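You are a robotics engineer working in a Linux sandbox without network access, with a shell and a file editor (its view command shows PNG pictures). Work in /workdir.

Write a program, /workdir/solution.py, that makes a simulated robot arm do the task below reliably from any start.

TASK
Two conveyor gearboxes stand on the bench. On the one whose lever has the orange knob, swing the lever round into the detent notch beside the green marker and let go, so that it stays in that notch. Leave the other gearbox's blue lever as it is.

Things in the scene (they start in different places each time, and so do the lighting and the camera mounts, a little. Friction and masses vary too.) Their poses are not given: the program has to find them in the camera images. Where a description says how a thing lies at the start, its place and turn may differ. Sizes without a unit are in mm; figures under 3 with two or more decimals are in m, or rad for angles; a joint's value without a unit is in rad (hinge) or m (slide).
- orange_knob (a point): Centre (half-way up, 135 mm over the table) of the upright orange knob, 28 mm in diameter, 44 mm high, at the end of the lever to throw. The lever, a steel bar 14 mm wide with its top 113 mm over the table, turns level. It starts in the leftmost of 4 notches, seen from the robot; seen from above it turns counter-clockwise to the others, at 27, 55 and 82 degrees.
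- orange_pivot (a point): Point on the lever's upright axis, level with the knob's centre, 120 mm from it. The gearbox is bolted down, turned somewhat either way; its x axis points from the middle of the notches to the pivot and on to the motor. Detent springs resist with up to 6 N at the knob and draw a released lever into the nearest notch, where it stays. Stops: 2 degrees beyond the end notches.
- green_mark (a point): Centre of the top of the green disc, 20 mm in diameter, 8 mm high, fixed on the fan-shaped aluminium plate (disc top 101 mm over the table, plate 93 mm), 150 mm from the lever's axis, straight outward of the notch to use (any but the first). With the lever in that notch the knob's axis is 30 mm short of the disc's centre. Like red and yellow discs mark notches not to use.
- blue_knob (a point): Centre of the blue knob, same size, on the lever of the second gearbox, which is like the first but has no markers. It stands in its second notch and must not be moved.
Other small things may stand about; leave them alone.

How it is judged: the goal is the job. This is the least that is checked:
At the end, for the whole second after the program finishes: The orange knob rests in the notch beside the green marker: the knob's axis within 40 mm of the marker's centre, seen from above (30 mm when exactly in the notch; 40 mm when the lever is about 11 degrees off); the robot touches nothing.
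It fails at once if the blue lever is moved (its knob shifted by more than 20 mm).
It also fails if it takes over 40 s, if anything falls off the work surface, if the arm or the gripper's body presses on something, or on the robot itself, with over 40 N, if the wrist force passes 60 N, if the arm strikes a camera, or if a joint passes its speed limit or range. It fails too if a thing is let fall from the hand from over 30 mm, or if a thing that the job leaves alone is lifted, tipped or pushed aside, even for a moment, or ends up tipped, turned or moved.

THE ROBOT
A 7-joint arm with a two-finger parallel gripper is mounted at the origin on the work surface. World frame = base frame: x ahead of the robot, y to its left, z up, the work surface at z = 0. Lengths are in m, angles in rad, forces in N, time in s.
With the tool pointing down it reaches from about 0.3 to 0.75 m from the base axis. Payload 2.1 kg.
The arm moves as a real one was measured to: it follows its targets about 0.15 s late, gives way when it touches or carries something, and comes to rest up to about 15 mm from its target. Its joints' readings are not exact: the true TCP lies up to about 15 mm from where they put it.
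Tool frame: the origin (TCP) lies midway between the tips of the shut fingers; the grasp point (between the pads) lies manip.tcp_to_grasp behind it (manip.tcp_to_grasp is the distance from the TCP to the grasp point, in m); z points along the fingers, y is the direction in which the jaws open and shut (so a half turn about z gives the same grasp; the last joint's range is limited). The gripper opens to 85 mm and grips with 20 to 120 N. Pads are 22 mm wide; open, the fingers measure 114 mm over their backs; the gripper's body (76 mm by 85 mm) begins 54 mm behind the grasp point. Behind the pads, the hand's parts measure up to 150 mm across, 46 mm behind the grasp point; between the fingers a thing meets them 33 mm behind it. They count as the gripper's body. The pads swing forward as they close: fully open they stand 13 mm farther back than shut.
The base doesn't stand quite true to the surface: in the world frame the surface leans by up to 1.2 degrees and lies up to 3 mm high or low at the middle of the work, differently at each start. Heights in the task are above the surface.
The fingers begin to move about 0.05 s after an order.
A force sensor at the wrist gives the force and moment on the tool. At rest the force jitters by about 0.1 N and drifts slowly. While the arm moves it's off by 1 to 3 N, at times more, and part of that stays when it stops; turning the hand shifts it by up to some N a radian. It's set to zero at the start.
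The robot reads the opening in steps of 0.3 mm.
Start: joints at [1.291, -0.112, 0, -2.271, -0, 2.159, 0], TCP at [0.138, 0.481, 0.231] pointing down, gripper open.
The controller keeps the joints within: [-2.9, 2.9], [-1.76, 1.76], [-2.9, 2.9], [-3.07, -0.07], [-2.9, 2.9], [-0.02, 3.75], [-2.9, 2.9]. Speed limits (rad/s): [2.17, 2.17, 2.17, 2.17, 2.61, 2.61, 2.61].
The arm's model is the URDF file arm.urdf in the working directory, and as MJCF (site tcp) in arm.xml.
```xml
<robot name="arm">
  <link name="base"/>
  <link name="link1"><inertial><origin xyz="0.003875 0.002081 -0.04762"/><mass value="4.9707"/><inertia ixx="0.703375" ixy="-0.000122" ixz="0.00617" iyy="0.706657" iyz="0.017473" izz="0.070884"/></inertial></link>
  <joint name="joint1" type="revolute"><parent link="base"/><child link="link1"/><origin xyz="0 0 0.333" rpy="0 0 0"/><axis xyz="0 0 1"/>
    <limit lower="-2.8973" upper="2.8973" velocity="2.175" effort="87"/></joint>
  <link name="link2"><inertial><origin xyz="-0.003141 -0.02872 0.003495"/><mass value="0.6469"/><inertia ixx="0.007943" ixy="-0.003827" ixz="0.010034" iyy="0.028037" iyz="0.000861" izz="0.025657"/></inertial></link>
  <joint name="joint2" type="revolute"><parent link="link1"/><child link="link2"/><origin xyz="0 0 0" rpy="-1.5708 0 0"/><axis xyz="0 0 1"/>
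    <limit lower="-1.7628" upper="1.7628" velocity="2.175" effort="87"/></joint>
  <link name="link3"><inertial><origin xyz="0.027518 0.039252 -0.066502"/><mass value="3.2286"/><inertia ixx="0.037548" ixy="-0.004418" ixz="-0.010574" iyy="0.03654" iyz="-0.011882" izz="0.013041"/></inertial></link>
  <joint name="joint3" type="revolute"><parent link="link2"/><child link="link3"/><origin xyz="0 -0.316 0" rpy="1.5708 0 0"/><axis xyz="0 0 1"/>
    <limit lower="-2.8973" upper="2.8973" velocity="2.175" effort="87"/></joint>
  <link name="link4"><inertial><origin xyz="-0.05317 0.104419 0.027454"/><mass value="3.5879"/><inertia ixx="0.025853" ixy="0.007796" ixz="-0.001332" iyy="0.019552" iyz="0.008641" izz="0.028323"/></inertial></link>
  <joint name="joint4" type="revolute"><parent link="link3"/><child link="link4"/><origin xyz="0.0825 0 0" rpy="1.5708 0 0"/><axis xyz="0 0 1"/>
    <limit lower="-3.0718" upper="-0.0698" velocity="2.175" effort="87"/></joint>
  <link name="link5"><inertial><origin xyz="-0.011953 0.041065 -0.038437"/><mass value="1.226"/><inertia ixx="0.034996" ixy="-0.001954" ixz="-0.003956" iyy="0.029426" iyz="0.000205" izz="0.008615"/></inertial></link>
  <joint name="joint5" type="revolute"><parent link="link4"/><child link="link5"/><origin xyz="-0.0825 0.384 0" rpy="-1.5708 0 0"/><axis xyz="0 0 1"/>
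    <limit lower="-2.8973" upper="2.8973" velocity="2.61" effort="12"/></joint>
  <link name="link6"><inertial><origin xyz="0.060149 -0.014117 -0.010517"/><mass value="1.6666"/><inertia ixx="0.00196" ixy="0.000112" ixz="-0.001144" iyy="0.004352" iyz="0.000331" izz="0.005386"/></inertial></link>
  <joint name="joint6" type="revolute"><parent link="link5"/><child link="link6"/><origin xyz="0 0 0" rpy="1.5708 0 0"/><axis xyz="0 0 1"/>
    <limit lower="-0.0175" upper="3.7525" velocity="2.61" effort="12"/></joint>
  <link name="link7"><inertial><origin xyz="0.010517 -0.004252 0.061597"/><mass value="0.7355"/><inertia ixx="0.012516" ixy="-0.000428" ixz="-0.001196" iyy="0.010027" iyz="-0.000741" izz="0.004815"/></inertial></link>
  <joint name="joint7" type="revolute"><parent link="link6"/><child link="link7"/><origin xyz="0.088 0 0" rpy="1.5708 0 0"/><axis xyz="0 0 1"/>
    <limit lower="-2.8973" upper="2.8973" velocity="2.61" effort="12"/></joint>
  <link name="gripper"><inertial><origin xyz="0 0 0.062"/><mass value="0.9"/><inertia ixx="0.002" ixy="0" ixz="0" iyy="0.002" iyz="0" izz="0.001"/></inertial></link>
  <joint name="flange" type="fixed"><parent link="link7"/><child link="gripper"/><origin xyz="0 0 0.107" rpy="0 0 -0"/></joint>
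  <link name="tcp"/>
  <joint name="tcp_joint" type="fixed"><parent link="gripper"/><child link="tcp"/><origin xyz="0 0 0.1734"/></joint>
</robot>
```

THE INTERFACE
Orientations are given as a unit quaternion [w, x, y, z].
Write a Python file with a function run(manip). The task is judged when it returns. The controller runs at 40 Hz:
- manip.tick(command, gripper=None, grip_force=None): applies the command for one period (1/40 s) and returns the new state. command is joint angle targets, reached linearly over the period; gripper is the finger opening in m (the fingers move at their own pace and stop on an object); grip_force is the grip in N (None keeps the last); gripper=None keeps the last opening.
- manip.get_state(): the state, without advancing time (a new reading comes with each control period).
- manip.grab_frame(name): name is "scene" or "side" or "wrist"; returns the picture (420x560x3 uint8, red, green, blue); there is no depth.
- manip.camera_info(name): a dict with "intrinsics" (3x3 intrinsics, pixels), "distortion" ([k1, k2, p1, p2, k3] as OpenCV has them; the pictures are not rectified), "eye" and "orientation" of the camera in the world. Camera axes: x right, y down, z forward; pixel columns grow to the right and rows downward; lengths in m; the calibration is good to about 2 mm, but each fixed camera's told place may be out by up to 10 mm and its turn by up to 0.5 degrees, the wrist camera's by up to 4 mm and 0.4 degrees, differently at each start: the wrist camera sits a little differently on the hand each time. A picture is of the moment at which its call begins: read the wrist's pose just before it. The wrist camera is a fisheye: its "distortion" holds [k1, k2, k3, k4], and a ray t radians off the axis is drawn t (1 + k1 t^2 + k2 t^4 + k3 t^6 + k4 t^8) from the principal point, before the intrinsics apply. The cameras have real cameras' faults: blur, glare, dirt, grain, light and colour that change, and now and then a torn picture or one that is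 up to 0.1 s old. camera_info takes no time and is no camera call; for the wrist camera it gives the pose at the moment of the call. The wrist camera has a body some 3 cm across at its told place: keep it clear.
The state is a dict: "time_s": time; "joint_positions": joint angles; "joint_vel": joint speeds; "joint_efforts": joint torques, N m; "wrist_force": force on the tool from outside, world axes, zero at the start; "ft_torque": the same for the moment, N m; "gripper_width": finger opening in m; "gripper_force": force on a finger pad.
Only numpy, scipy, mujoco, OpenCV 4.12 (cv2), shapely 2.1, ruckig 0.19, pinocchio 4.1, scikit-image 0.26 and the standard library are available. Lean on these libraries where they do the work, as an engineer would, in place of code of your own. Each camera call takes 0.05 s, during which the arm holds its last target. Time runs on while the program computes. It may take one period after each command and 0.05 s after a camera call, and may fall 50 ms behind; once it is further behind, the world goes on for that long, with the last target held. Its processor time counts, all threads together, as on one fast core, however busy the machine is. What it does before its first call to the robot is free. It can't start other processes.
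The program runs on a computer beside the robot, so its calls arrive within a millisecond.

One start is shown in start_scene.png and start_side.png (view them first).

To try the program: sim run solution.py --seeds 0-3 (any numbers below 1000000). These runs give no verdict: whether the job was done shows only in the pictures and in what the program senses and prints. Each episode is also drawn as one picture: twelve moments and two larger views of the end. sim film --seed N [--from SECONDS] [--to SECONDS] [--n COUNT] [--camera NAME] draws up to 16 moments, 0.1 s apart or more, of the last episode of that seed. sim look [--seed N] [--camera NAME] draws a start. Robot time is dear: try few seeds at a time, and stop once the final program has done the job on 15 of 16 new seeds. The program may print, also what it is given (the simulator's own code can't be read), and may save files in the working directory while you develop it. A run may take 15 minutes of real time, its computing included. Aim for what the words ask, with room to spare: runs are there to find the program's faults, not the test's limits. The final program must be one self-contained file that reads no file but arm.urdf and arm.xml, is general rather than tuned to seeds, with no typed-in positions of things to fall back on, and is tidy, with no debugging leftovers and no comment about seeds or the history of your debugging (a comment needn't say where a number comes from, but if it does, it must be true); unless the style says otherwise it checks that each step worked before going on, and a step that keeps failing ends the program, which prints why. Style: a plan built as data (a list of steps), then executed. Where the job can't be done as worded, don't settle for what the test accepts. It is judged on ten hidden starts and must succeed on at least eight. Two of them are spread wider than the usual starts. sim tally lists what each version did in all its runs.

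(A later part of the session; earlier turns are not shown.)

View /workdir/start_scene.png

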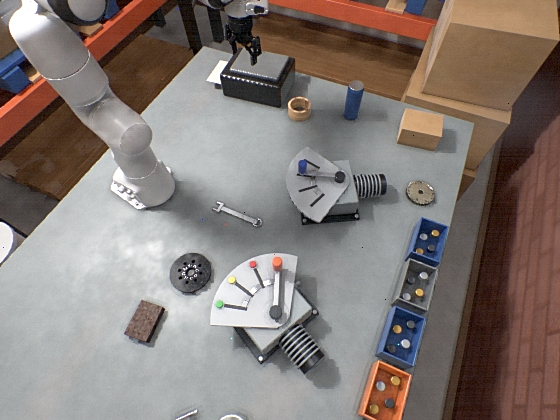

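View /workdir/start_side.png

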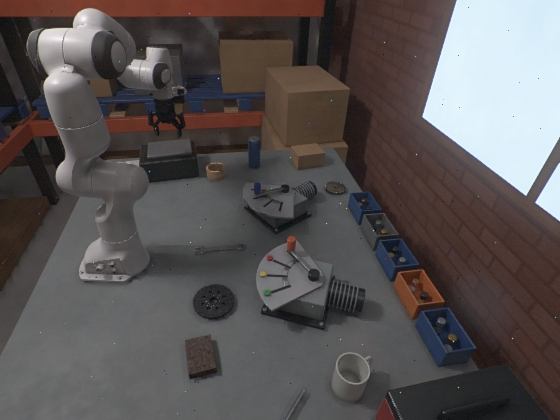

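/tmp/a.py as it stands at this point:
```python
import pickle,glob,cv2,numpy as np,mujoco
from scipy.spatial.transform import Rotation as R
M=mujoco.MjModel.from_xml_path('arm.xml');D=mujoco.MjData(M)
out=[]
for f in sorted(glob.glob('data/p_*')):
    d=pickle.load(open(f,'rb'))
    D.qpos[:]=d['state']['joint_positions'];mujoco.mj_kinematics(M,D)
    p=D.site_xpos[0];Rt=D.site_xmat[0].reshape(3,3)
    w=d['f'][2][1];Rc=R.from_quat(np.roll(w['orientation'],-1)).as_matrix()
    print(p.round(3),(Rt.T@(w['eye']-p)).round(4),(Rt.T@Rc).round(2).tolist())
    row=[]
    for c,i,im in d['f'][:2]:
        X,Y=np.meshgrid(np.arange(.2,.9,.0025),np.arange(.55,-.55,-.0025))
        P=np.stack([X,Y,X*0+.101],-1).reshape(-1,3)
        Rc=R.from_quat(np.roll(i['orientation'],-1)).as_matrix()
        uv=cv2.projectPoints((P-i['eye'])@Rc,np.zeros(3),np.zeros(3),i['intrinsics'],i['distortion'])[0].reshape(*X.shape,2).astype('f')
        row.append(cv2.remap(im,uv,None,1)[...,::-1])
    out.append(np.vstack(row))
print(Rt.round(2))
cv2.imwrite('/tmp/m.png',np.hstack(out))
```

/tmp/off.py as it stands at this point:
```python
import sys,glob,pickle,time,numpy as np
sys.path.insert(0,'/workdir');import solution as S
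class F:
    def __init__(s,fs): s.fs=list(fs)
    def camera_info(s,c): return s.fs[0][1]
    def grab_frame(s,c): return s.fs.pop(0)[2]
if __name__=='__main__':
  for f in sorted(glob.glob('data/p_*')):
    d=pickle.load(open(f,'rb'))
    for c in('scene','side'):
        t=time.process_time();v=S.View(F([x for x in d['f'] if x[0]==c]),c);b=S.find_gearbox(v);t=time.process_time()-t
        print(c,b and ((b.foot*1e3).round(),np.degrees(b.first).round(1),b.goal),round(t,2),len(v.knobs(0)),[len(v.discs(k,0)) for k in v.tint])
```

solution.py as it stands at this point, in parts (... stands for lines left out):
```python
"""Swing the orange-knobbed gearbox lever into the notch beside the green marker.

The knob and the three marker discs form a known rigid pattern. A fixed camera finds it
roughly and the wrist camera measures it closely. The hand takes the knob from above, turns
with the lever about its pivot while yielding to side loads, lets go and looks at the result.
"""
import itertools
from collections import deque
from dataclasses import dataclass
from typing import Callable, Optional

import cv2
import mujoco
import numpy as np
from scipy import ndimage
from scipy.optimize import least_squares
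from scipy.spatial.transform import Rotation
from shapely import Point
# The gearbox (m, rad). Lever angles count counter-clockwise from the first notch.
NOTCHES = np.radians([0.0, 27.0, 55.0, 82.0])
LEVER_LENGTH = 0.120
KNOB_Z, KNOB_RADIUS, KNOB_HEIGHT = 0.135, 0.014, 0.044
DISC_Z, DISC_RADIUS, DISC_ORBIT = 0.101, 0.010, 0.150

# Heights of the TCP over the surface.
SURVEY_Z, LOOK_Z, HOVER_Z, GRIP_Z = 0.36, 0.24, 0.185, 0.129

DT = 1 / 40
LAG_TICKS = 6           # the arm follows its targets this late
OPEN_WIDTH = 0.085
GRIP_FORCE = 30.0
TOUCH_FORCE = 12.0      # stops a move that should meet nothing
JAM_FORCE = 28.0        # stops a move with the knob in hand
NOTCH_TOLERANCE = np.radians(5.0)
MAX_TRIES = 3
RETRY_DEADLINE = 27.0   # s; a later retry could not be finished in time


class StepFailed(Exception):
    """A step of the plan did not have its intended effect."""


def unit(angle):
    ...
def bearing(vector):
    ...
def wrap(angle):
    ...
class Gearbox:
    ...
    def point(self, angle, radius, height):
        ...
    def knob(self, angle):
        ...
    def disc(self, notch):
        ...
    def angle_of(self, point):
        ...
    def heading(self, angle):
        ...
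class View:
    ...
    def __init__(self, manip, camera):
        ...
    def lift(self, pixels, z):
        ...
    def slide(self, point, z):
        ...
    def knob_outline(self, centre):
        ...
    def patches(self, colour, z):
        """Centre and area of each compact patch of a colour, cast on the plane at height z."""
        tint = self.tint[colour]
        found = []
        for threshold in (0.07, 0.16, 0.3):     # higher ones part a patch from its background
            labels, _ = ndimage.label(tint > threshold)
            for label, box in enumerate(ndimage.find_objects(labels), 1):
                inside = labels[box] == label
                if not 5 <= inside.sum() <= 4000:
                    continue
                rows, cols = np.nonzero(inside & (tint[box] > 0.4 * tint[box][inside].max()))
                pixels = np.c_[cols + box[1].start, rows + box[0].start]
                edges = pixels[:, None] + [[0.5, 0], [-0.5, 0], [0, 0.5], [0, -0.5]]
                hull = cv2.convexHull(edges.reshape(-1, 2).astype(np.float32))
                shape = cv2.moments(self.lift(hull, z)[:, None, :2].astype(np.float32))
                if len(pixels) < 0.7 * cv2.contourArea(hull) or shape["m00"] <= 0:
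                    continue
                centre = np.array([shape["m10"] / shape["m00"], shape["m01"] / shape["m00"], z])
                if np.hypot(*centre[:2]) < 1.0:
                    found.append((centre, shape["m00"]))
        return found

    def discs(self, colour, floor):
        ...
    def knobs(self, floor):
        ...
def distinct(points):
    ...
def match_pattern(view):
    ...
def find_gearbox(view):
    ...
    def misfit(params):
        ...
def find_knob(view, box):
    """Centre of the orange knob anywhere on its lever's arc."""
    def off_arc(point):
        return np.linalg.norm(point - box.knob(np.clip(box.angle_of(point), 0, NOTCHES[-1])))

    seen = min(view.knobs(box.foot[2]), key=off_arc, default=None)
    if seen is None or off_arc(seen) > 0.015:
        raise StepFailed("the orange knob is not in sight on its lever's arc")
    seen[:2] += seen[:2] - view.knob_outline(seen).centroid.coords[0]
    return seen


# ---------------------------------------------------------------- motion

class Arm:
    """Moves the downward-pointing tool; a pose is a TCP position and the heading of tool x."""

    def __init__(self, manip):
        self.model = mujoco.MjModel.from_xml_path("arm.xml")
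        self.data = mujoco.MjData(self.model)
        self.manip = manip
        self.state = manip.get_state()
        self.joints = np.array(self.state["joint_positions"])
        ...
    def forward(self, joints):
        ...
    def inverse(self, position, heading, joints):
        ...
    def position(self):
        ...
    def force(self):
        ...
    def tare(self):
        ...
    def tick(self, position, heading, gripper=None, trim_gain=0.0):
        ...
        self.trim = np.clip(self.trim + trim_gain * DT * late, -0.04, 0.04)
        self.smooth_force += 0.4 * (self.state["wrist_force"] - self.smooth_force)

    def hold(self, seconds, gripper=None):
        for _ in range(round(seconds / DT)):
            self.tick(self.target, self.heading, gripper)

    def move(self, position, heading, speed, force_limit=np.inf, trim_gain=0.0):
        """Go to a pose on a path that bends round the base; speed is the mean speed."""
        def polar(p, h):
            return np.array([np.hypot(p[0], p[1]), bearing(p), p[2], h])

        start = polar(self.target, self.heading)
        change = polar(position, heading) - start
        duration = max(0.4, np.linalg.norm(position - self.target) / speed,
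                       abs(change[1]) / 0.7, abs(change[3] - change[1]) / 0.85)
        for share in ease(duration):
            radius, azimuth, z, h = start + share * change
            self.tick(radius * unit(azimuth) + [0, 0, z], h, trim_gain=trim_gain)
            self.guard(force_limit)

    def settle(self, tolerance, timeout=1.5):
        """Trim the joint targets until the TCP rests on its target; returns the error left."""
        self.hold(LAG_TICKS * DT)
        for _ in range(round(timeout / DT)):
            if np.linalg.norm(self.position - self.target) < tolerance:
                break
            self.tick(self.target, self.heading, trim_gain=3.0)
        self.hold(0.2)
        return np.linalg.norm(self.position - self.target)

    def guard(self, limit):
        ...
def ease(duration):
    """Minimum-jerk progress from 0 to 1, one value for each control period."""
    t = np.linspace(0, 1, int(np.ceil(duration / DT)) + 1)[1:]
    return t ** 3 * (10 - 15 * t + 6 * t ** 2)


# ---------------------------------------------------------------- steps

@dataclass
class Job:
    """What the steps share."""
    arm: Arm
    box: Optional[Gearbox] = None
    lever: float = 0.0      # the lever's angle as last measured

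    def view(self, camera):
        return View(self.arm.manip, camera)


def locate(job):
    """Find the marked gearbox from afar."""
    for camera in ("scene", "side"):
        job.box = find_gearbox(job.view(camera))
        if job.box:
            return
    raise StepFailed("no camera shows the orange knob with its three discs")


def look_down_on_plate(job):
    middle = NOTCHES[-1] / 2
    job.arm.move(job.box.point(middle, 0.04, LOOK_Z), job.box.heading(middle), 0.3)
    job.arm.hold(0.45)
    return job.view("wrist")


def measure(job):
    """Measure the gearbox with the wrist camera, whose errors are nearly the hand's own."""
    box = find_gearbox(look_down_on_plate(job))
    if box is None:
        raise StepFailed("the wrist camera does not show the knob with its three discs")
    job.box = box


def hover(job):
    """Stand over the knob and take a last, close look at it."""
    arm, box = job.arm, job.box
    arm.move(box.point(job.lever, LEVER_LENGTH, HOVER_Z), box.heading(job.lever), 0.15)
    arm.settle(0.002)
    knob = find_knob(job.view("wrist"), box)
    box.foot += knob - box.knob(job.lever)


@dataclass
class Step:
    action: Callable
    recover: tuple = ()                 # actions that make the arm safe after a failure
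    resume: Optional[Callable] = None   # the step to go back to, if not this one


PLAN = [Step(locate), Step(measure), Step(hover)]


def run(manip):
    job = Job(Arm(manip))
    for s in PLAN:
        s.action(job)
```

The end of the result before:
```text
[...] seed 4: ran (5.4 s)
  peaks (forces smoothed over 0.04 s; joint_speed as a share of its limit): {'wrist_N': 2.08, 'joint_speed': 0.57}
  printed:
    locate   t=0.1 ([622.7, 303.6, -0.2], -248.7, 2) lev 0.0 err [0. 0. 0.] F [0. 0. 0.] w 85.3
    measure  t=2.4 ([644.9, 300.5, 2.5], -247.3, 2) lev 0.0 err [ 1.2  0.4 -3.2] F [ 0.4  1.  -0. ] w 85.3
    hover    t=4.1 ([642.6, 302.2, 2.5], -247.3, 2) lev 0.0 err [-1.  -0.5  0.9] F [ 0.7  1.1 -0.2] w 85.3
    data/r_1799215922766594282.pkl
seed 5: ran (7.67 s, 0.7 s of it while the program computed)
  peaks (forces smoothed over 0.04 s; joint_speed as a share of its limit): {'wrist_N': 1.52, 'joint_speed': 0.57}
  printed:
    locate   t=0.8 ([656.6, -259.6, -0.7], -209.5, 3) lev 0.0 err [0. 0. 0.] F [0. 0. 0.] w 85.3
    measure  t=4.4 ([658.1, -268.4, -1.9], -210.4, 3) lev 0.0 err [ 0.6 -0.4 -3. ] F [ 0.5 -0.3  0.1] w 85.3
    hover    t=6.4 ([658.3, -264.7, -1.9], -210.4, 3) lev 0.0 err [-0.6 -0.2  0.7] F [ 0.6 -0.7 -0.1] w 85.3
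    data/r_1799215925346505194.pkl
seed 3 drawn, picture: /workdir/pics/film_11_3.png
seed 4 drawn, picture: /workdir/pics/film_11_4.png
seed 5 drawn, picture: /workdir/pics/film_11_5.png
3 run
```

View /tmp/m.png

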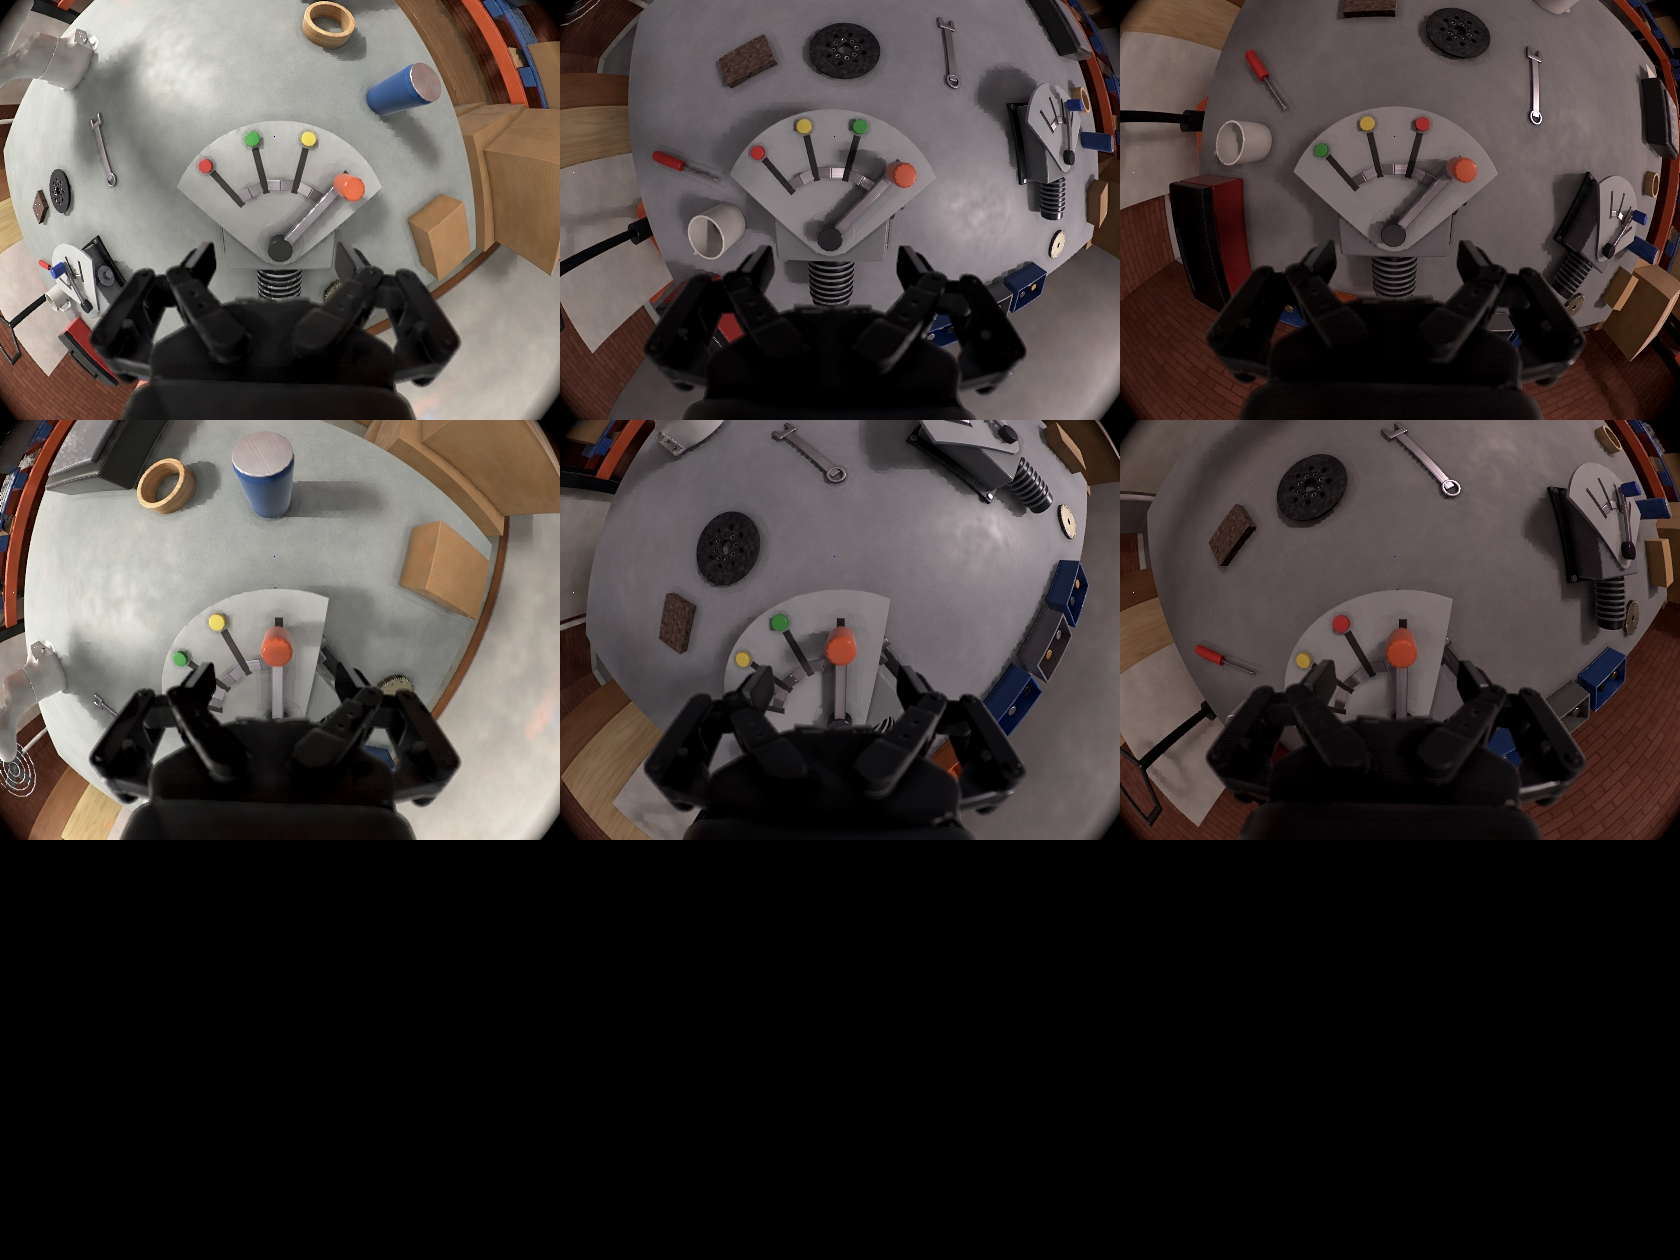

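```bash
cd /workdir; python3 - <<'E'
s=open('solution.py').read()
s=s[:s.index('def locate(job):')]+'''def locate(job):
    """Find the marked gearbox from afar: by a fixed camera, else by a sweep of the wrist camera."""
    def views():
        yield job.view("scene")
        yield job.view("side")
        job.arm.rise(SURVEY_Z)
        for azimuth in SURVEY_AZIMUTHS:
            job.arm.move(SURVEY_REACH * unit(azimuth) + [0, 0, SURVEY_Z], azimuth, 0.3)
            job.arm.hold(0.45)
            yield job.view("wrist")

    job.box = next(filter(None, map(find_gearbox, views())), None)
    if job.box is None:
        raise StepFailed("no camera shows the orange knob with its three discs")


def look_at_plate(job):
    """A wrist view of the whole plate; each retry shifts the viewpoint to dodge glare or dirt."""
    middle = NOTCHES[-1] / 2
    turn, radius = VIEWPOINTS[job.retries % len(VIEWPOINTS)]
    job.arm.move(job.box.point(middle + turn, radius, LOOK_Z), job.box.heading(middle), 0.3)
    job.arm.hold(0.45)
    return job.view("wrist")


def measure(job):
    """Measure the gearbox with the wrist camera, whose errors are nearly the hand's own."""
    box = find_gearbox(look_at_plate(job))
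    if box is None:
        raise StepFailed("the wrist camera does not show the knob with its three discs")
    job.box = box


def choose_grasp(job):
    """Pick the half turn of the hand with which the whole swing is within the joints' range."""
    arm, box = job.arm, job.box
    for flip in (0.0, np.pi, -np.pi):
        poses = [(box.point(angle, LEVER_LENGTH, GRIP_Z), box.heading(angle) + flip)
                 for angle in NOTCHES[:box.goal + 1]]
        if all(abs(bearing(position) - heading) < WRIST_RANGE for position, heading in poses):
            job.flip = flip
            arm.hold(DT, gripper=OPEN_WIDTH)
            return
    raise StepFailed("the wrist cannot follow the lever through its swing")


def hover(job):
    """Stand over the knob and take a last, close look at it."""
    arm, box = job.arm, job.box
    arm.move(*job.pose(job.lever, HOVER_Z + 0.015 * min(job.retries, 3)), 0.15)
    arm.settle()
    box.foot += find_knob(job.view("wrist"), box) - box.knob(job.lever)
    arm.move(*job.pose(job.lever, HOVER_Z), 0.05)


def descend(job):
    """Lower the open fingers to either side of the knob."""
    arm = job.arm
    arm.tare()
    arm.move(*job.pose(job.lever, GRIP_Z), 0.045, TOUCH_FORCE)
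    error = arm.settle()
    arm.guard(TOUCH_FORCE)
    if error > 0.005:
        raise StepFailed(f"the hand stopped {error * 1000:.0f} mm from the grasp")


def grip(job):
    """Close slowly, letting the hand centre itself on the knob."""
    arm = job.arm
    arm.tare()
    for width in np.r_[np.linspace(OPEN_WIDTH, KNOB_RADIUS, 40), np.zeros(12)]:
        arm.tick(arm.target + arm.give(), arm.heading, gripper=width)
        arm.guard(JAM_FORCE)
    check_grip(arm)


def check_grip(arm):
    width = arm.state["gripper_width"]
    if abs(width - 2 * KNOB_RADIUS) > 0.005:
        raise StepFailed(f"the fingers are {width * 1000:.0f} mm apart, so not on the knob")


def swing(job):
    """Turn the hand with the lever about the pivot, yielding along the lever and vertically."""
    arm, box = job.arm, job.box
    spoke, heading = arm.target - box.foot, arm.heading
    sweep = NOTCHES[box.goal] - job.lever
    shift = np.zeros(3)
    for share in np.r_[ease(0.8 + abs(sweep) / SWING_SPEED), np.ones(2 * LAG_TICKS)]:
        turn = share * sweep
        tangent = unit(box.first + job.lever + turn + np.pi / 2)
        give = arm.give()
        shift += give - tangent * (give @ tangent)
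        arm.tick(box.foot + Rotation.from_euler("z", turn).apply(spoke) + shift, heading + turn)
        arm.guard(JAM_FORCE)
        check_grip(arm)
    error = np.linalg.norm(arm.position - arm.target)
    if error > 0.015:
        raise StepFailed(f"the hand stopped {error * 1000:.0f} mm short of the notch")


def release(job):
    """Let the detent draw the hand into the notch, then open slowly."""
    arm = job.arm
    for _ in range(16):
        arm.tick(arm.target + arm.give(), arm.heading)
    for width in np.linspace(arm.state["gripper_width"], OPEN_WIDTH, 24):
        arm.hold(DT, gripper=width)
    arm.hold(0.3)
    if arm.state["gripper_width"] < OPEN_WIDTH - 0.008:
        raise StepFailed("the fingers did not open")


def withdraw(job):
    """Rise straight up, clear of the knob."""
    arm, floor = job.arm, job.box.foot[2]
    arm.rise(floor + HOVER_Z + 0.015)
    arm.hold(LAG_TICKS * DT)
    if arm.position[2] < floor + KNOB_Z + KNOB_HEIGHT:
        raise StepFailed("the hand did not get clear of the knob")


def verify(job):
    """See that the released knob rests beside the green disc."""
    box = job.box
    view = look_at_plate(job)
    knob, green = find_knob(view, box), find_green(view, box)
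    box.foot += green - box.disc(box.goal)
    job.lever = box.angle_of(knob)
    error = job.lever - NOTCHES[box.goal]
    result = (f"the lever rests {np.degrees(error):+.1f} degrees from the green notch, "
              f"its knob {np.linalg.norm((knob - green)[:2]) * 1000:.0f} mm from the marker")
    if abs(error) > NOTCH_TOLERANCE:
        raise StepFailed(result)
    print(f"Done: {result}.")


# ---------------------------------------------------------------- plan

@dataclass
class Step:
    action: Callable
    recover: tuple = ()                 # actions that free the hand after a failure
    resume: Optional[Callable] = None   # the step to go on from then, if not this one


PLAN = [
    Step(locate),
    Step(measure, resume=locate),
    Step(choose_grasp),
    Step(hover),
    Step(descend, recover=(withdraw,), resume=hover),
    Step(grip, recover=(release, withdraw, inspect), resume=hover),
    Step(swing, recover=(release, withdraw), resume=inspect),
    Step(release),
    Step(withdraw),
    Step(inspect),
    Step(confirm, resume=hover),
]


def execute(plan, job):
    """Run the steps in order; raises StepFailed when one keeps failing or cannot be undone."""
    actions = [step.action for step in plan]
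    failures = Counter()
    index = 0
    while index < len(plan):
        step = plan[index]
        try:
            step.action(job)
            index += 1
        except StepFailed as failure:
            print(f"Step '{step.action.__name__}' failed: {failure}.")
            failures[index] += 1
            job.retries += 1
            for action in step.recover:
                action(job)
            if failures[index] >= MAX_TRIES:
                raise StepFailed(f"'{step.action.__name__}' keeps failing") from failure
            if job.arm.state["time_s"] > RETRY_DEADLINE:
                raise StepFailed("there is no time for another try") from failure
            index = actions.index(step.resume or step.action)


def run(manip):
    try:
        execute(PLAN, Job(Arm(manip)))
    except StepFailed as failure:
        print(f"Stopped: {failure}.")
'''
a=s.index('def verify(job)');b=s.index('# ---------------------------------------------------------------- plan')
s=s[:a]+'''def inspect(job):
    """Measure where the released lever rests, against the green disc in the same picture."""
    box = job.box
    view = look_at_plate(job)
    knob, green = find_knob(view, box), find_green(view, box)
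    box.foot += green - box.disc(box.goal)
    job.lever = box.angle_of(knob)
    job.gap = np.linalg.norm((knob - green)[:2])


def confirm(job):
    """Accept the result only if the lever sits in the green notch."""
    error = job.lever - NOTCHES[job.box.goal]
    result = (f"the lever rests {np.degrees(error):+.1f} degrees from the green notch, "
              f"its knob {job.gap * 1000:.0f} mm from the marker")
    if abs(error) > NOTCH_TOLERANCE:
        raise StepFailed(result)
    print(f"Done: {result}.")


'''+s[b:]
def rep(a,b):
    global s
    assert a in s,a
    s=s.replace(a,b)
rep("import deque","import Counter, deque")
rep('''    lever: float = 0.0      # the lever's angle as last measured
''','''    lever: float = 0.0      # the lever's angle as last measured
    gap: float = np.inf     # level distance from the knob to the green disc as last measured
    flip: float = 0.0       # half turn added to the hand's heading
    retries: int = 0
''')
rep('''        return View(self.arm.manip, camera)
''','''        return View(self.arm.manip, camera)

    def pose(self, angle, height):
        """The hand's pose on the knob's axis, for a lever angle and a height over the surface."""
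        return self.box.point(angle, LEVER_LENGTH, height), self.box.heading(angle) + self.flip
''')
rep('''    arm, box = job.arm, job.box
    for flip in (0.0, np.pi, -np.pi):
        poses = [(box.point(angle, LEVER_LENGTH, GRIP_Z), box.heading(angle) + flip)
                 for angle in NOTCHES[:box.goal + 1]]
        if all(abs(bearing(position) - heading) < WRIST_RANGE for position, heading in poses):
            job.flip = flip
            arm.hold(DT, gripper=OPEN_WIDTH)
''','''    for flip in (0.0, np.pi, -np.pi):
        job.flip = flip
        poses = [job.pose(angle, GRIP_Z) for angle in NOTCHES[:job.box.goal + 1]]
        if all(abs(bearing(position) - heading) < WRIST_RANGE for position, heading in poses):
''')
rep('''    arm.move(*job.pose(job.lever, HOVER_Z + ''','''    arm.hold(DT, gripper=OPEN_WIDTH)
    arm.move(*job.pose(job.lever, HOVER_Z + ''')
rep("OPEN_WIDTH = 0.085","""WRIST_RANGE = 2.75      # usable turn of the last joint either way
SWING_SPEED = 0.45      # rad/s
ADMITTANCE = 0.002      # m/s for each newton beyond the force sensor's error
FORCE_ERROR = 2.0
OPEN_WIDTH = 0.064""")
rep('''0.185, 0.129
''','''0.185, 0.129
# Search sweep over the arm's workspace, for when the fixed cameras fail.
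SURVEY_REACH, SURVEY_AZIMUTHS = 0.58, (0.5, 0.0, -0.5)
# Places to look at the plate from: angle off its middle and distance from the pivot.
VIEWPOINTS = [(0.0, 0.04), (1.0, 0.05), (-1.0, 0.05)]
''')
rep("RETRY_DEADLINE = 27.0","RETRY_DEADLINE = 24.0")
rep('''    return seen

''','''    return seen


def find_green(view, box):
    """Centre of the green disc of a gearbox whose pose is known."""
    def off_place(point):
        return np.linalg.norm(point - box.disc(box.goal))

    seen = min(view.discs("green", box.foot[2]), key=off_place, default=None)
    if seen is None or off_place(seen) > 0.02:
        raise StepFailed("the green disc is not in sight")
    return seen

''')
rep("force_limit=np.inf, trim_gain=0.0","force_limit=np.inf")
rep("h, trim_gain=trim_gain)","h)")
rep('''    def settle(self, tolerance, timeout=1.5):''','''    def rise(self, z):
        self.move(np.r_[self.target[:2], z], self.heading, 0.08)

    def give(self):
        """The shift of the target, over one period, that yields to the force on the hand."""
        load = max(np.linalg.norm(self.force), FORCE_ERROR)
        return ADMITTANCE * DT * self.force * (1 - FORCE_ERROR / load)

    def settle(self, tolerance=0.0015, timeout=1.0):''')
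rep('''        for threshold in (0.07, 0.16, 0.3):     # higher ones part a patch from its background
''','''        grain = np.median(np.abs(tint[::4, 3::4] - tint[::4, :-3:4]))
        # The higher thresholds part a patch from a background of like colour.
        for threshold in np.unique(np.maximum((0.07, 0.16, 0.3), 5 * grain)):
''')
open('solution.py','w').write(s)
E
python3 /tmp/off.py;  cat solution.py dev_tail.py > dev.py; sim run dev.py --seeds 4-5
```

```text
scene (array([ 502., -330.,    1.]), np.float64(-193.4), 1) 0.1 3 [13, 1, 37]
side (array([ 495., -336.,    0.]), np.float64(-193.8), 1) 0.07 4 [10, 3, 12]
scene (array([ 577., -306.,   -0.]), np.float64(-235.4), 1) 0.09 5 [25, 1, 41]
side (array([ 579., -311.,   -0.]), np.float64(-236.2), 1) 0.11 4 [14, 2, 27]
scene (array([528., 138.,   1.]), np.float64(-262.5), 2) 0.07 9 [23, 1, 20]
side (array([543., 137.,  -0.]), np.float64(-264.1), 2) 0.09 7 [8, 3, 6]
scene (array([553., 127.,   2.]), np.float64(-253.4), 2) 0.2 5 [62, 1, 69]
side (array([550., 117.,  -0.]), np.float64(-254.8), 2) 0.12 8 [16, 3, 16]
scene (array([ 657., -260.,   -1.]), np.float64(-209.5), 3) 0.4 8 [132, 12, 107]
side (array([ 652., -256.,   -4.]), np.float64(-209.8), 3) 0.11 4 [11, 2, 13]
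scene (array([669., 116.,   2.]), np.float64(-247.2), 2) 0.11 4 [35, 1, 36]
side (array([675., 121.,   1.]), np.float64(-248.5), 2) 0.07 9 [12, 2, 11]
scene (array([623., 304.,  -0.]), np.float64(-248.4), 2) 0.08 6 [28, 1, 12]
side (array([629., 300.,  -2.]), np.float64(-247.6), 2) 0.12 8 [39, 4, 63]
scene (array([ 520., -272.,    0.]), np.float64(-229.6), 1) 0.08 2 [17, 1, 12]
side (array([ 520., -273.,    0.]), np.float64(-229.3), 1) 0.07 8 [9, 1, 8]
seed 4: ran (15.65 s)
  peaks (forces smoothed over 0.04 s; joint_speed as a share of its limit): {'wrist_N': 4.75, 'joint_speed': 0.62}
  printed:
    locate   t=0.1 ([622.7, 303.6, -0.2], -248.7, 2) lev 0.0 err [0. 0. 0.] F [0. 0. 0.] w 85.3
    measure  t=2.4 ([644.9, 300.5, 2.5], -247.3, 2) lev 0.0 err [ 1.2  0.4 -3.2] F [ 0.4  1.  -0. ] w 85.3
    choose_grasp t=2.4 ([644.9, 300.5, 2.5], -247.3, 2) lev 0.0 err [ 1.2  0.4 -3.2] F [ 0.4  1.  -0. ] w 85.3
    hover    t=4.5 ([642.6, 302.1, 2.5], -247.3, 2) lev 0.0 err [ 1.4 -1.9  0. ] F [ 0.9  1.  -0.1] w 64.0
    descend  t=6.5 ([642.6, 302.1, 2.5], -247.3, 2) lev 0.0 err [ 1.8  1.3 -2.7] F [-0.3 -0.2 -0.2] w 64.0
    grip     t=7.8 ([642.6, 302.1, 2.5], -247.3, 2) lev 0.0 err [ 2.9  2.1 -2.7] F [-0.6 -1.1  0.2] w 27.4
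    swing    t=11.0 ([642.6, 302.1, 2.5], -247.3, 2) lev 0.0 err [ 1.9  5.3 -3.4] F [ 0.2  1.7 -0.2] w 27.4
    release  t=12.3 ([642.6, 302.1, 2.5], -247.3, 2) lev 0.0 err [ 1.7  2.9 -3.2] F [-0.2  0.3  0.2] w 64.0
    withdraw t=13.3 ([642.6, 302.1, 2.5], -247.3, 2) lev 0.0 err [ 3.3  4.1 -1.6] F [-0.6  0.4  0.6] w 64.0
    inspect  t=14.3 ([645.2, 301.6, 2.5], -247.3, 2) lev 55.1 err [ 3.8  2.3 -5. ] F [-0.3  0.7 -0.1] w 64.0
    Done: the lever rests +0.1 degrees from the green notch, its knob 28 mm from the marker.
    confirm  t=14.3 ([645.2, 301.6, 2.5], -247.3, 2) lev 55.1 err [ 3.8  2.3 -5. ] F [-0.3  0.7 -0.1] w 64.0
    data/r_1799216368664014814.pkl
seed 5: ran (19.52 s, 0.17 s of it while the program computed)
  peaks (forces smoothed over 0.04 s; joint_speed as a share of its limit): {'wrist_N': 9.25, 'joint_speed': 0.57}
  printed:
    locate   t=0.3 ([656.7, -259.7, -0.6], -209.4, 3) lev 0.0 err [0. 0. 0.] F [0. 0. 0.] w 85.3
    measure  t=3.9 ([658.2, -268.5, -1.9], -210.5, 3) lev 0.0 err [ 0.6 -0.4 -3. ] F [ 0.5 -0.3 -0.2] w 85.3
    choose_grasp t=3.9 ([658.2, -268.5, -1.9], -210.5, 3) lev 0.0 err [ 0.6 -0.4 -3. ] F [ 0.5 -0.3 -0.2] w 85.3
    hover    t=6.3 ([658.3, -264.9, -1.9], -210.5, 3) lev 0.0 err [-0.8 -1.9  0.2] F [ 0.5 -0.6 -0.3] w 64.0
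    descend  t=8.6 ([658.3, -264.9, -1.9], -210.5, 3) lev 0.0 err [ 1.6  0.  -0.4] F [0.4 0.4 0.4] w 64.0
    grip     t=9.9 ([658.3, -264.9, -1.9], -210.5, 3) lev 0.0 err [ 3.5 -0.2 -1.9] F [-3.   0.9  2.9] w 27.2
    swing    t=14.2 ([658.3, -264.9, -1.9], -210.5, 3) lev 0.0 err [ 2.8 -0.1 -2.8] F [-2.4 -0.7  0.3] w 27.2
    release  t=15.5 ([658.3, -264.9, -1.9], -210.5, 3) lev 0.0 err [ 4.3 -0.8 -2.2] F [-1.   0.1  0. ] w 64.0
    withdraw t=16.6 ([658.3, -264.9, -1.9], -210.5, 3) lev 0.0 err [ 8.8 -3.2 -2.9] F [-0.3  0.1 -0.3] w 64.0
    inspect  t=18.2 ([656.5, -268.3, -1.9], -210.5, 3) lev 81.3 err [10.7 -2.3 -4.6] F [-0.1 -0.2 -0.2] w 64.0
    Done: the lever rests -0.7 degrees from the green notch, its knob 31 mm from the marker.
    confirm  t=18.2 ([656.5, -268.3, -1.9], -210.5, 3) lev 81.3 err [10.7 -2.3 -4.6] F [-0.1 -0.2 -0.2] w 64.0
    data/r_1799216372645836418.pkl
seed 4 drawn, picture: /workdir/pics/film_13_4.png
seed 5 drawn, picture: /workdir/pics/film_13_5.png
2 run
```

View /workdir/pics/film_13_5.png

```bash
cd /workdir; cat > /tmp/l.py <<'E'
import sys,pickle,numpy as np,mujoco
np.set_printoptions(suppress=True,linewidth=200)
M=mujoco.MjModel.from_xml_path('arm.xml');D=mujoco.MjData(M)
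def fk(q): D.qpos[:]=q;mujoco.mj_kinematics(M,D);return D.site_xpos[0]*1e3
d=pickle.load(open(sys.argv[1],'rb'))
for q,s in d['log'][::6]:
    if float(sys.argv[2])<s['time_s']<float(sys.argv[3]): print('%.2f'%s['time_s'],fk(q).round(1),fk(s['joint_positions']).round(1),((s['joint_positions']-q)*1e3).round(),s['wrist_force'].round(1),round(s['gripper_width']*1e3))
E
python3 /tmp/l.py data/r_1799216372645836418.pkl 4.5 18.3
```

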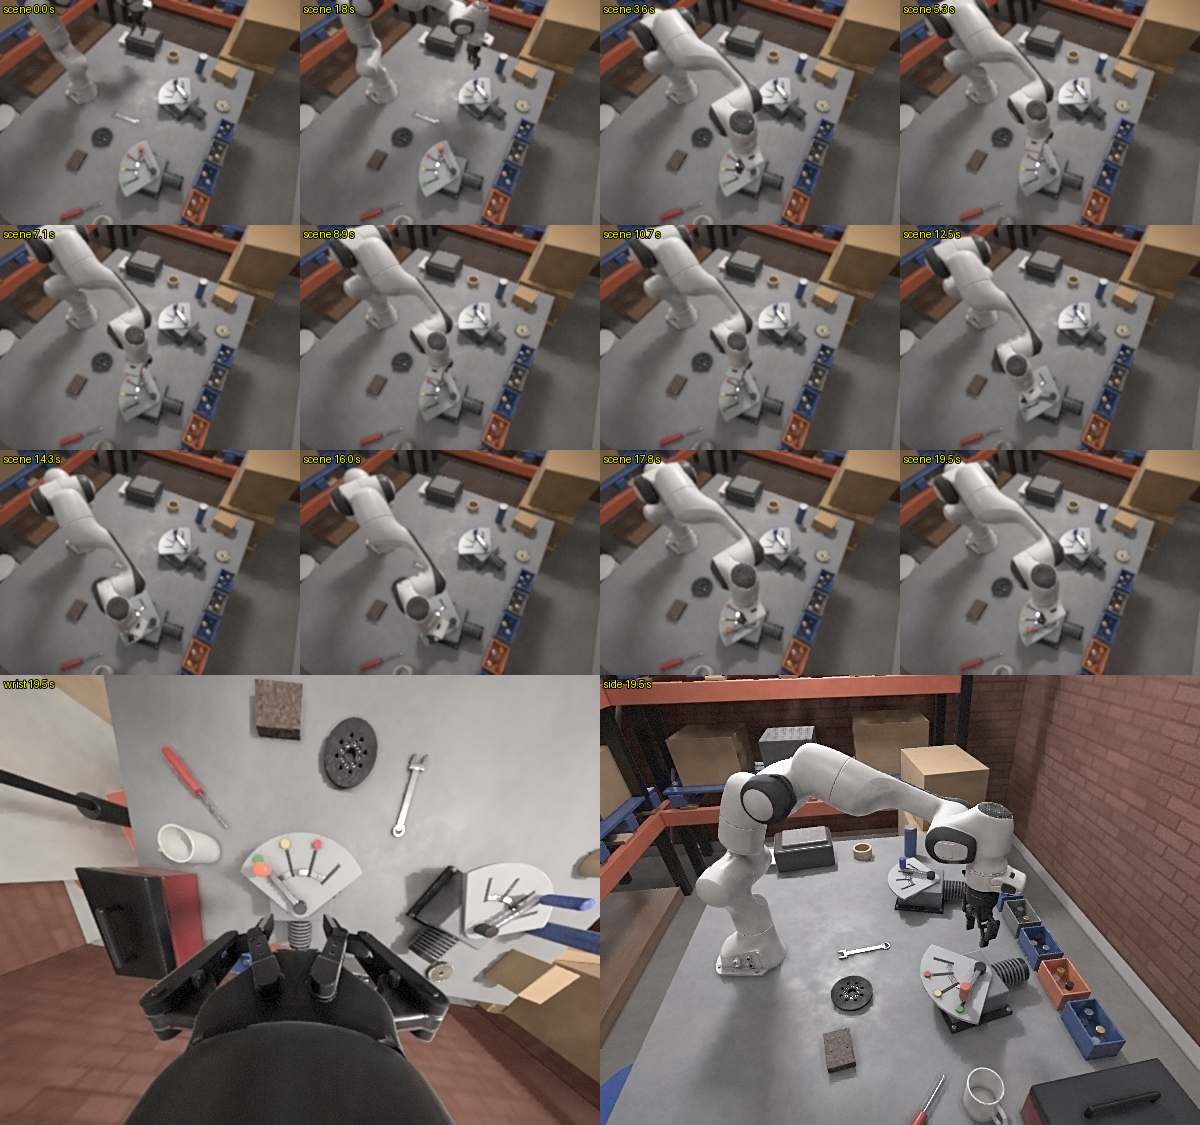

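```text
4.54 [ 567.5 -218.9  194.1] [ 592.4 -239.3  201.7] [ -19.  109.    3.  189.    0. -115. -289.] [-0.5 -1.5 -0.5] 64
4.69 [ 557.  -209.5  184.9] [ 574.3 -220.8  186.2] [ -11.   85.    4.  135.   -0.  -91. -206.] [ 1.   0.8 -1.3] 64
4.84 [ 554.8 -207.6  183.1] [ 559.9 -210.1  178.8] [ -5.  46.   4.  61.   0. -51. -90.] [-1.1  1.1 -0.9] 64
4.99 [ 554.8 -207.6  183.1] [ 554.8 -208.   179. ] [ -4.  24.   4.  28.   0. -32. -38.] [-0.1 -0.2 -0.5] 64
5.14 [ 554.8 -207.4  184.3] [ 555.  -208.1  180.1] [ -6.  27.   5.  34.   0. -38. -37.] [ 1.3 -0.1  0.3] 64
5.29 [ 554.5 -207.1  185.7] [ 556.1 -208.5  179.9] [ -8.  35.   7.  41.   0. -39. -36.] [ 0.8 -0.6 -0.3] 64
5.44 [ 553.8 -206.7  186.9] [ 556.  -208.5  180.9] [-10.  36.   8.  41.   0. -36. -31.] [ 0.7 -0.6 -0.8] 64
5.59 [ 553.5 -206.4  187.5] [ 555.1 -208.1  182.7] [-12.  30.  10.  35.   0. -32. -26.] [ 1.3 -0.5 -0.4] 64
5.74 [ 553.5 -206.4  187.5] [ 554.1 -207.7  183.8] [-12.  23.  10.  29.   0. -29. -24.] [ 0.9 -0.3 -0.1] 64
6.04 [ 553.5 -205.4  187.5] [ 553.8 -207.6  183.6] [-13.  23.  10.  27.   0. -27. -25.] [ 1.  -0.8 -0.1] 64
6.19 [ 553.5 -203.2  187.5] [ 553.9 -207.2  183.5] [-16.  25.  10.  30.   0. -28. -28.] [ 0.7 -1.2 -0. ] 64
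6.34 [ 553.5 -202.8  187.5] [ 554.1 -205.1  183.2] [-13.  25.  10.  29.   0. -27. -25.] [ 0.8 -0.7 -0.1] 64
6.49 [ 553.5 -202.8  185.7] [ 554.2 -204.   183.3] [-11.  22.  10.  29.   0. -31. -24.] [ 0.8 -0.5 -0. ] 64
6.64 [ 553.5 -202.8  179.9] [ 553.8 -203.9  182.1] [-11.  14.  10.  32.   0. -41. -24.] [ 1.2 -0.3  0.4] 64
6.79 [ 553.5 -202.8  169.9] [ 552.1 -203.3  177.9] [-11.   0.  10.  29.   0. -51. -24.] [ 0.4 -1.1  0. ] 64
6.94 [ 553.5 -202.8  157.8] [ 549.9 -202.5  169.8] [-11. -14.  10.  21.   0. -55. -24.] [ 0.6  0.  -0.3] 64
7.09 [ 553.5 -202.9  146.1] [ 549.1 -202.2  157.4] [-11. -16.  10.  15.   0. -52. -24.] [-0.2 -0.9  0.4] 64
7.24 [ 553.6 -202.9  137.4] [ 549.5 -202.3  144.5] [-11. -10.  10.  13.   0. -43. -24.] [ 0.8 -0.7  0.1] 64
7.39 [ 553.6 -202.9  133. ] [ 550.1 -202.5  135.3] [-11.  -1.  10.  12.   0. -33. -24.] [ 1.5 -1.6 -0.5] 64
7.54 [ 553.6 -202.9  132.3] [ 550.7 -202.7  131.3] [-11.   6.  10.  11.   0. -25. -24.] [ 0.4 -0.6 -0. ] 64
7.69 [ 553.6 -202.9  132.3] [ 551.  -202.8  131. ] [-11.   7.  10.  11.   0. -23. -24.] [ 0.6 -0.5 -0.2] 64
7.84 [ 555.  -203.4  130.8] [ 551.  -202.8  131. ] [-13.  -1.  11.   3.   0. -21. -23.] [ 0.6 -0.6 -0.1] 64
7.99 [ 556.8 -203.9  129.1] [ 550.9 -202.8  130.6] [-15. -10.  13.  -6.   0. -17. -21.] [ 0.9 -0.5 -0. ] 64
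8.14 [ 558.5 -204.4  127.8] [ 551.  -202.8  128.7] [-17. -14.  14. -15.   0. -11. -20.] [ 1.  -0.6 -0.1] 64
8.29 [ 560.2 -205.   127.5] [ 551.5 -202.7  126.7] [-18. -16.  16. -23.   0.  -4. -18.] [ 0.7 -0.3 -0.1] 64
8.44 [ 561.3 -205.5  127.7] [ 553.9 -203.1  126.5] [-19. -14.  17. -23.   0.   1. -17.] [ 0.8 -0.4 -0.1] 64
8.59 [ 561.4 -205.6  127.7] [ 556.1 -203.8  126.7] [-19. -10.  18. -17.   0.   2. -17.] [0.9 0.  0.1] 64
8.74 [ 561.4 -205.6  127.7] [ 556.7 -204.   126.5] [-19.  -8.  18. -15.   0.   2. -17.] [ 0.9 -0.5 -0.1] 63
8.89 [ 561.4 -205.6  127.7] [ 556.7 -204.1  126.4] [-19.  -8.  18. -15.   0.   2. -17.] [ 0.7 -0.6  0.1] 55
9.04 [ 561.4 -205.6  127.7] [ 556.7 -204.1  126.4] [-19.  -8.  18. -15.   0.   2. -17.] [ 0.6 -0.5 -0. ] 47
9.19 [ 561.4 -205.6  127.7] [ 556.7 -204.1  126.4] [-19.  -8.  18. -15.   0.   2. -17.] [ 0.7 -0.5  0.2] 40
9.34 [ 561.4 -205.6  127.7] [ 556.7 -204.1  126.4] [-19.  -8.  18. -15.   0.   2. -17.] [ 0.7 -0.5  0.1] 32
9.49 [ 561.4 -205.6  127.7] [ 557.  -203.8  126.5] [-18.  -8.  18. -15.   0.   2. -17.] [-2.2  0.3  2.9] 27
9.64 [ 561.  -205.4  128.1] [ 557.  -203.8  126.6] [-18.  -6.  17. -13.   0.   3. -17.] [-2.1  0.7  2.9] 27
9.79 [ 560.5 -205.3  128.6] [ 557.  -203.8  126.5] [-18.  -4.  18. -11.   0.   3. -17.] [-2.   0.8  2.9] 27
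9.94 [ 560.  -205.1  129.1] [ 557.  -203.8  126.6] [-18.  -2.  17. -10.   0.   3. -16.] [-2.   0.7  2.9] 27
10.09 [ 559.6 -205.   129.6] [ 557.  -203.8  126.6] [-18.  -0.  18.  -8.   0.   4. -16.] [-2.1  0.9  3. ] 27
10.24 [ 558.9 -205.2  130. ] [ 557.  -203.8  126.5] [-17.   2.  17.  -6.   0.   4. -10.] [-2.2  0.9  3. ] 27
10.39 [ 557.7 -206.2  130.5] [ 557.  -203.8  126.6] [-15.   5.  17.  -4.   0.   4.   4.] [-1.9  1.2  3. ] 27
10.54 [ 556.1 -208.3  131. ] [ 557.  -203.9  126.6] [-11.   8.  17.  -1.   0.   4.  29.] [-1.5  2.1  2.7] 27
10.69 [ 553.9 -211.5  131.4] [ 556.9 -204.1  126.6] [-4. 11. 17.  3.  0.  4. 62.] [-1.3  4.   2.1] 27
10.84 [ 550.9 -215.9  131.8] [ 555.9 -206.1  126.6] [ 4. 14. 13.  7.  0.  3. 91.] [-2.8  5.   2.2] 27
10.99 [ 547.3 -221.8  132.2] [ 553.5 -210.4  126.6] [ 14.  16.   8.   9.   0.   2. 110.] [-2.   4.7  1.8] 27
11.14 [ 544.  -229.1  132.6] [ 550.7 -216.5  126.5] [ 17.  17.   6.   8.   0.   3. 125.] [0.1 5.8 0.6] 27
11.29 [ 541.2 -238.   132.6] [ 547.6 -223.9  126.4] [ 20.  14.   6.   4.   0.   4. 139.] [ 1.7  5.3 -3.7] 27
11.44 [ 539.8 -248.3  131.6] [ 544.4 -233.4  126.3] [ 21.   6.   5.  -7.   0.   9. 147.] [ 6.9  0.3 -6.7] 27
11.59 [ 540.1 -259.6  130.2] [ 542.  -244.3  126.1] [ 20.  -7.   4. -22.   0.  17. 146.] [ 7.5  1.7 -5. ] 27
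11.74 [ 541.3 -271.4  129.2] [ 540.7 -255.1  125.9] [ 20. -17.   4. -37.   0.  23. 152.] [ 4.2  0.8 -4.3] 27
11.89 [ 542.9 -283.5  128.9] [ 540.4 -265.   125.8] [ 21. -27.   4. -52.   0.  32. 164.] [ 1.6  2.3 -0.4] 27
12.04 [ 545.5 -295.4  128.8] [ 540.9 -276.4  125.7] [ 20. -36.   4. -67.   0.  41. 171.] [ 1.4  4.6 -0.8] 27
12.19 [ 549.3 -306.8  128.6] [ 542.5 -288.4  125.6] [ 17. -41.   4. -76.   0.  45. 168.] [1.5 1.8 0.1] 27
12.34 [ 553.9 -317.4  128.6] [ 545.8 -301.7  125.4] [ 12. -42.   3. -79.   0.  48. 150.] [-0.2  2.2  0.4] 27
12.49 [ 559.  -327.   128.5] [ 549.7 -312.8  125.3] [  9. -43.   3. -80.   0.  48. 139.] [-0.3  1.4 -0.5] 27
12.64 [ 564.4 -335.3  128.4] [ 553.5 -321.2  125.3] [  8. -46.   2. -83.   0.  44. 137.] [-0.7  1.3 -2.6] 27
12.79 [ 569.7 -342.2  128.3] [ 558.1 -329.4  125.2] [  6. -46.   2. -85.   0.  45. 129.] [-1.7  1.7  0.3] 27
12.94 [ 574.6 -347.9  128.2] [ 563.  -336.8  125.1] [  3. -45.   2. -82.   0.  43. 116.] [-2.6  1.2 -0.7] 27
13.09 [ 578.7 -352.4  128. ] [ 568.7 -344.1  125.1] [  2. -40.   1. -75.   0.  44.  95.] [-1.3  0.6 -0. ] 27
13.24 [ 582.1 -355.7  127.9] [ 573.6 -349.6  125. ] [  0. -33.   1. -65.   0.  40.  72.] [-1.5 -0.2 -0.6] 27
13.39 [ 584.6 -358.   127.8] [ 577.4 -353.3  125. ] [ -0. -28.   0. -56.   0.  37.  55.] [-2.2 -0.7  0.4] 27
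13.54 [ 586.1 -359.5  127.9] [ 580.2 -355.9  125. ] [ -0. -23.   0. -49.   0.  34.  41.] [-2.  -1.   0.7] 27
13.69 [ 586.9 -360.3  127.9] [ 582.1 -357.6  125. ] [ -0. -19.   0. -42.   0.  32.  29.] [-1.7 -1.2 -0.1] 27
13.84 [ 587.  -360.7  127.9] [ 583.2 -358.5  124.9] [ -0. -16.   0. -36.   0.  29.  20.] [-1.4 -1.   0.4] 27
13.99 [ 587.  -360.8  127.9] [ 583.6 -358.9  124.9] [ -0. -14.   0. -34.   0.  28.  15.] [-1.5 -0.9  0.5] 27
14.14 [ 586.9 -360.9  127.9] [ 583.7 -359.   124.9] [ -0. -14.   0. -33.   0.  28.  14.] [-1.6 -0.8  0.4] 27
14.29 [ 586.8 -361.   128. ] [ 583.7 -359.   124.9] [ -0. -13.   0. -33.   0.  28.  14.] [-1.4 -0.9  0.2] 27
14.44 [ 586.7 -361.   128. ] [ 583.7 -359.   124.9] [  0. -13.   0. -32.   0.  28.  14.] [-1.3 -0.7  0.2] 27
14.59 [ 586.6 -361.   128. ] [ 583.7 -359.   124.9] [  0. -13.   0. -32.   0.  28.  14.] [-1.2 -0.5  0.3] 27
14.74 [ 586.6 -361.1  128. ] [ 583.7 -359.   124.9] [  0. -13.   0. -32.   0.  28.  14.] [ 0.5  0.2 -0.1] 28
14.89 [ 586.6 -361.1  128. ] [ 584.8 -359.7  125.6] [  0. -12.   0. -28.   0.  28.  14.] [ 0.1 -0.4  0.4] 38
15.04 [ 586.6 -361.1  128. ] [ 585.  -359.8  125.9] [  0. -11.   0. -28.   0.  28.  14.] [0.2 0.3 0.3] 47
15.19 [ 586.6 -361.1  128. ] [ 585.  -359.8  125.7] [  0. -11.   0. -28.   0.  28.  14.] [-0.3 -0.2  0.3] 57
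15.34 [ 586.6 -361.1  128. ] [ 585.  -359.8  125.6] [  0. -11.   0. -28.   0.  28.  14.] [ 0.3  0.1 -0. ] 64
15.49 [ 586.6 -361.1  128. ] [ 585.  -359.8  125.7] [  0. -11.   0. -28.   0.  28.  14.] [-0.1 -0.   0.1] 64
15.64 [ 586.6 -361.1  128.8] [ 585.  -359.8  125.7] [  0. -10.   0. -28.   0.  29.  14.] [-0.  -0.2  0.2] 64
15.79 [ 586.6 -361.   137.5] [ 585.5 -360.1  126.3] [  0.   1.   0. -33.   0.  46.  14.] [ 0.   0.  -0.6] 64
15.94 [ 586.6 -361.   155.9] [ 588.6 -362.   131.8] [  0.  23.   0. -34.   0.  75.  14.] [-0.3 -0.1 -1.2] 64
16.09 [ 586.7 -360.9  177.4] [ 591.8 -363.8  148. ] [  0.  35.   0. -28.   0.  83.  14.] [ 0.9 -0.4  0. ] 64
16.24 [ 586.7 -360.8  193.1] [ 592.3 -364.   172.4] [  0.  24.   0. -22.   0.  67.  14.] [ 0.7 -0.7 -0.5] 64
16.39 [ 586.7 -360.8  198.3] [ 590.9 -363.1  191. ] [  0.   5.   0. -16.   0.  42.  14.] [ 0.6 -0.3  0.9] 64
16.54 [ 586.7 -360.8  198.4] [ 589.8 -362.4  195.4] [  0.  -1.   0. -14.   0.  31.  14.] [ 0.7 -0.3 -0.2] 64
16.69 [ 587.1 -360.1  198.8] [ 589.3 -362.1  195.1] [ -1.  -0.   0. -14.   0.  29.   8.] [0.4 0.2 0.1] 64
16.84 [ 591.  -352.5  202.3] [ 589.3 -362.   195.1] [-13.   5.   0. -15.   0.  36. -69.] [ 0.1 -0.3  0.1] 64
16.99 [ 599.6 -334.9  210.5] [ 592.7 -356.9  195.9] [ -36.   16.    3.  -17.    0.   49. -201.] [ 0.8 -0.7  1.1] 64
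17.14 [ 610.1 -311.5  221.2] [ 604.2 -338.   202.7] [ -46.   25.    8.  -14.    0.   55. -280.] [ 0.8 -2.9  0.8] 64
17.29 [ 619.  -289.7  231.1] [ 617.3 -311.1  215.1] [ -38.   22.    9.  -11.    0.   52. -275.] [ 1.2 -0.5  2.5] 64
17.44 [ 624.  -276.4  237. ] [ 626.2 -287.7  226.6] [ -23.   13.    9.  -12.    0.   44. -194.] [0.4 1.1 1.6] 64
17.59 [ 625.2 -273.   238.6] [ 630.  -275.2  232.7] [ -9.   5.   9. -12.   0.  36. -89.] [ 0.3 -0.   0.8] 64
17.74 [ 625.2 -273.   238.6] [ 630.1 -273.7  233.5] [ -7.   3.   9. -12.   0.  34. -37.] [ 0.9 -0.3 -1. ] 64
17.89 [ 625.2 -273.   238.6] [ 629.7 -274.4  233.5] [ -7.   3.   7. -12.   0.  33. -26.] [ 0.6 -0.7 -0.7] 64
18.04 [ 625.2 -273.   238.6] [ 629.6 -274.4  233.5] [ -7.   3.   7. -12.   0.  33. -23.] [ 0.9 -0.2 -0. ] 64
```

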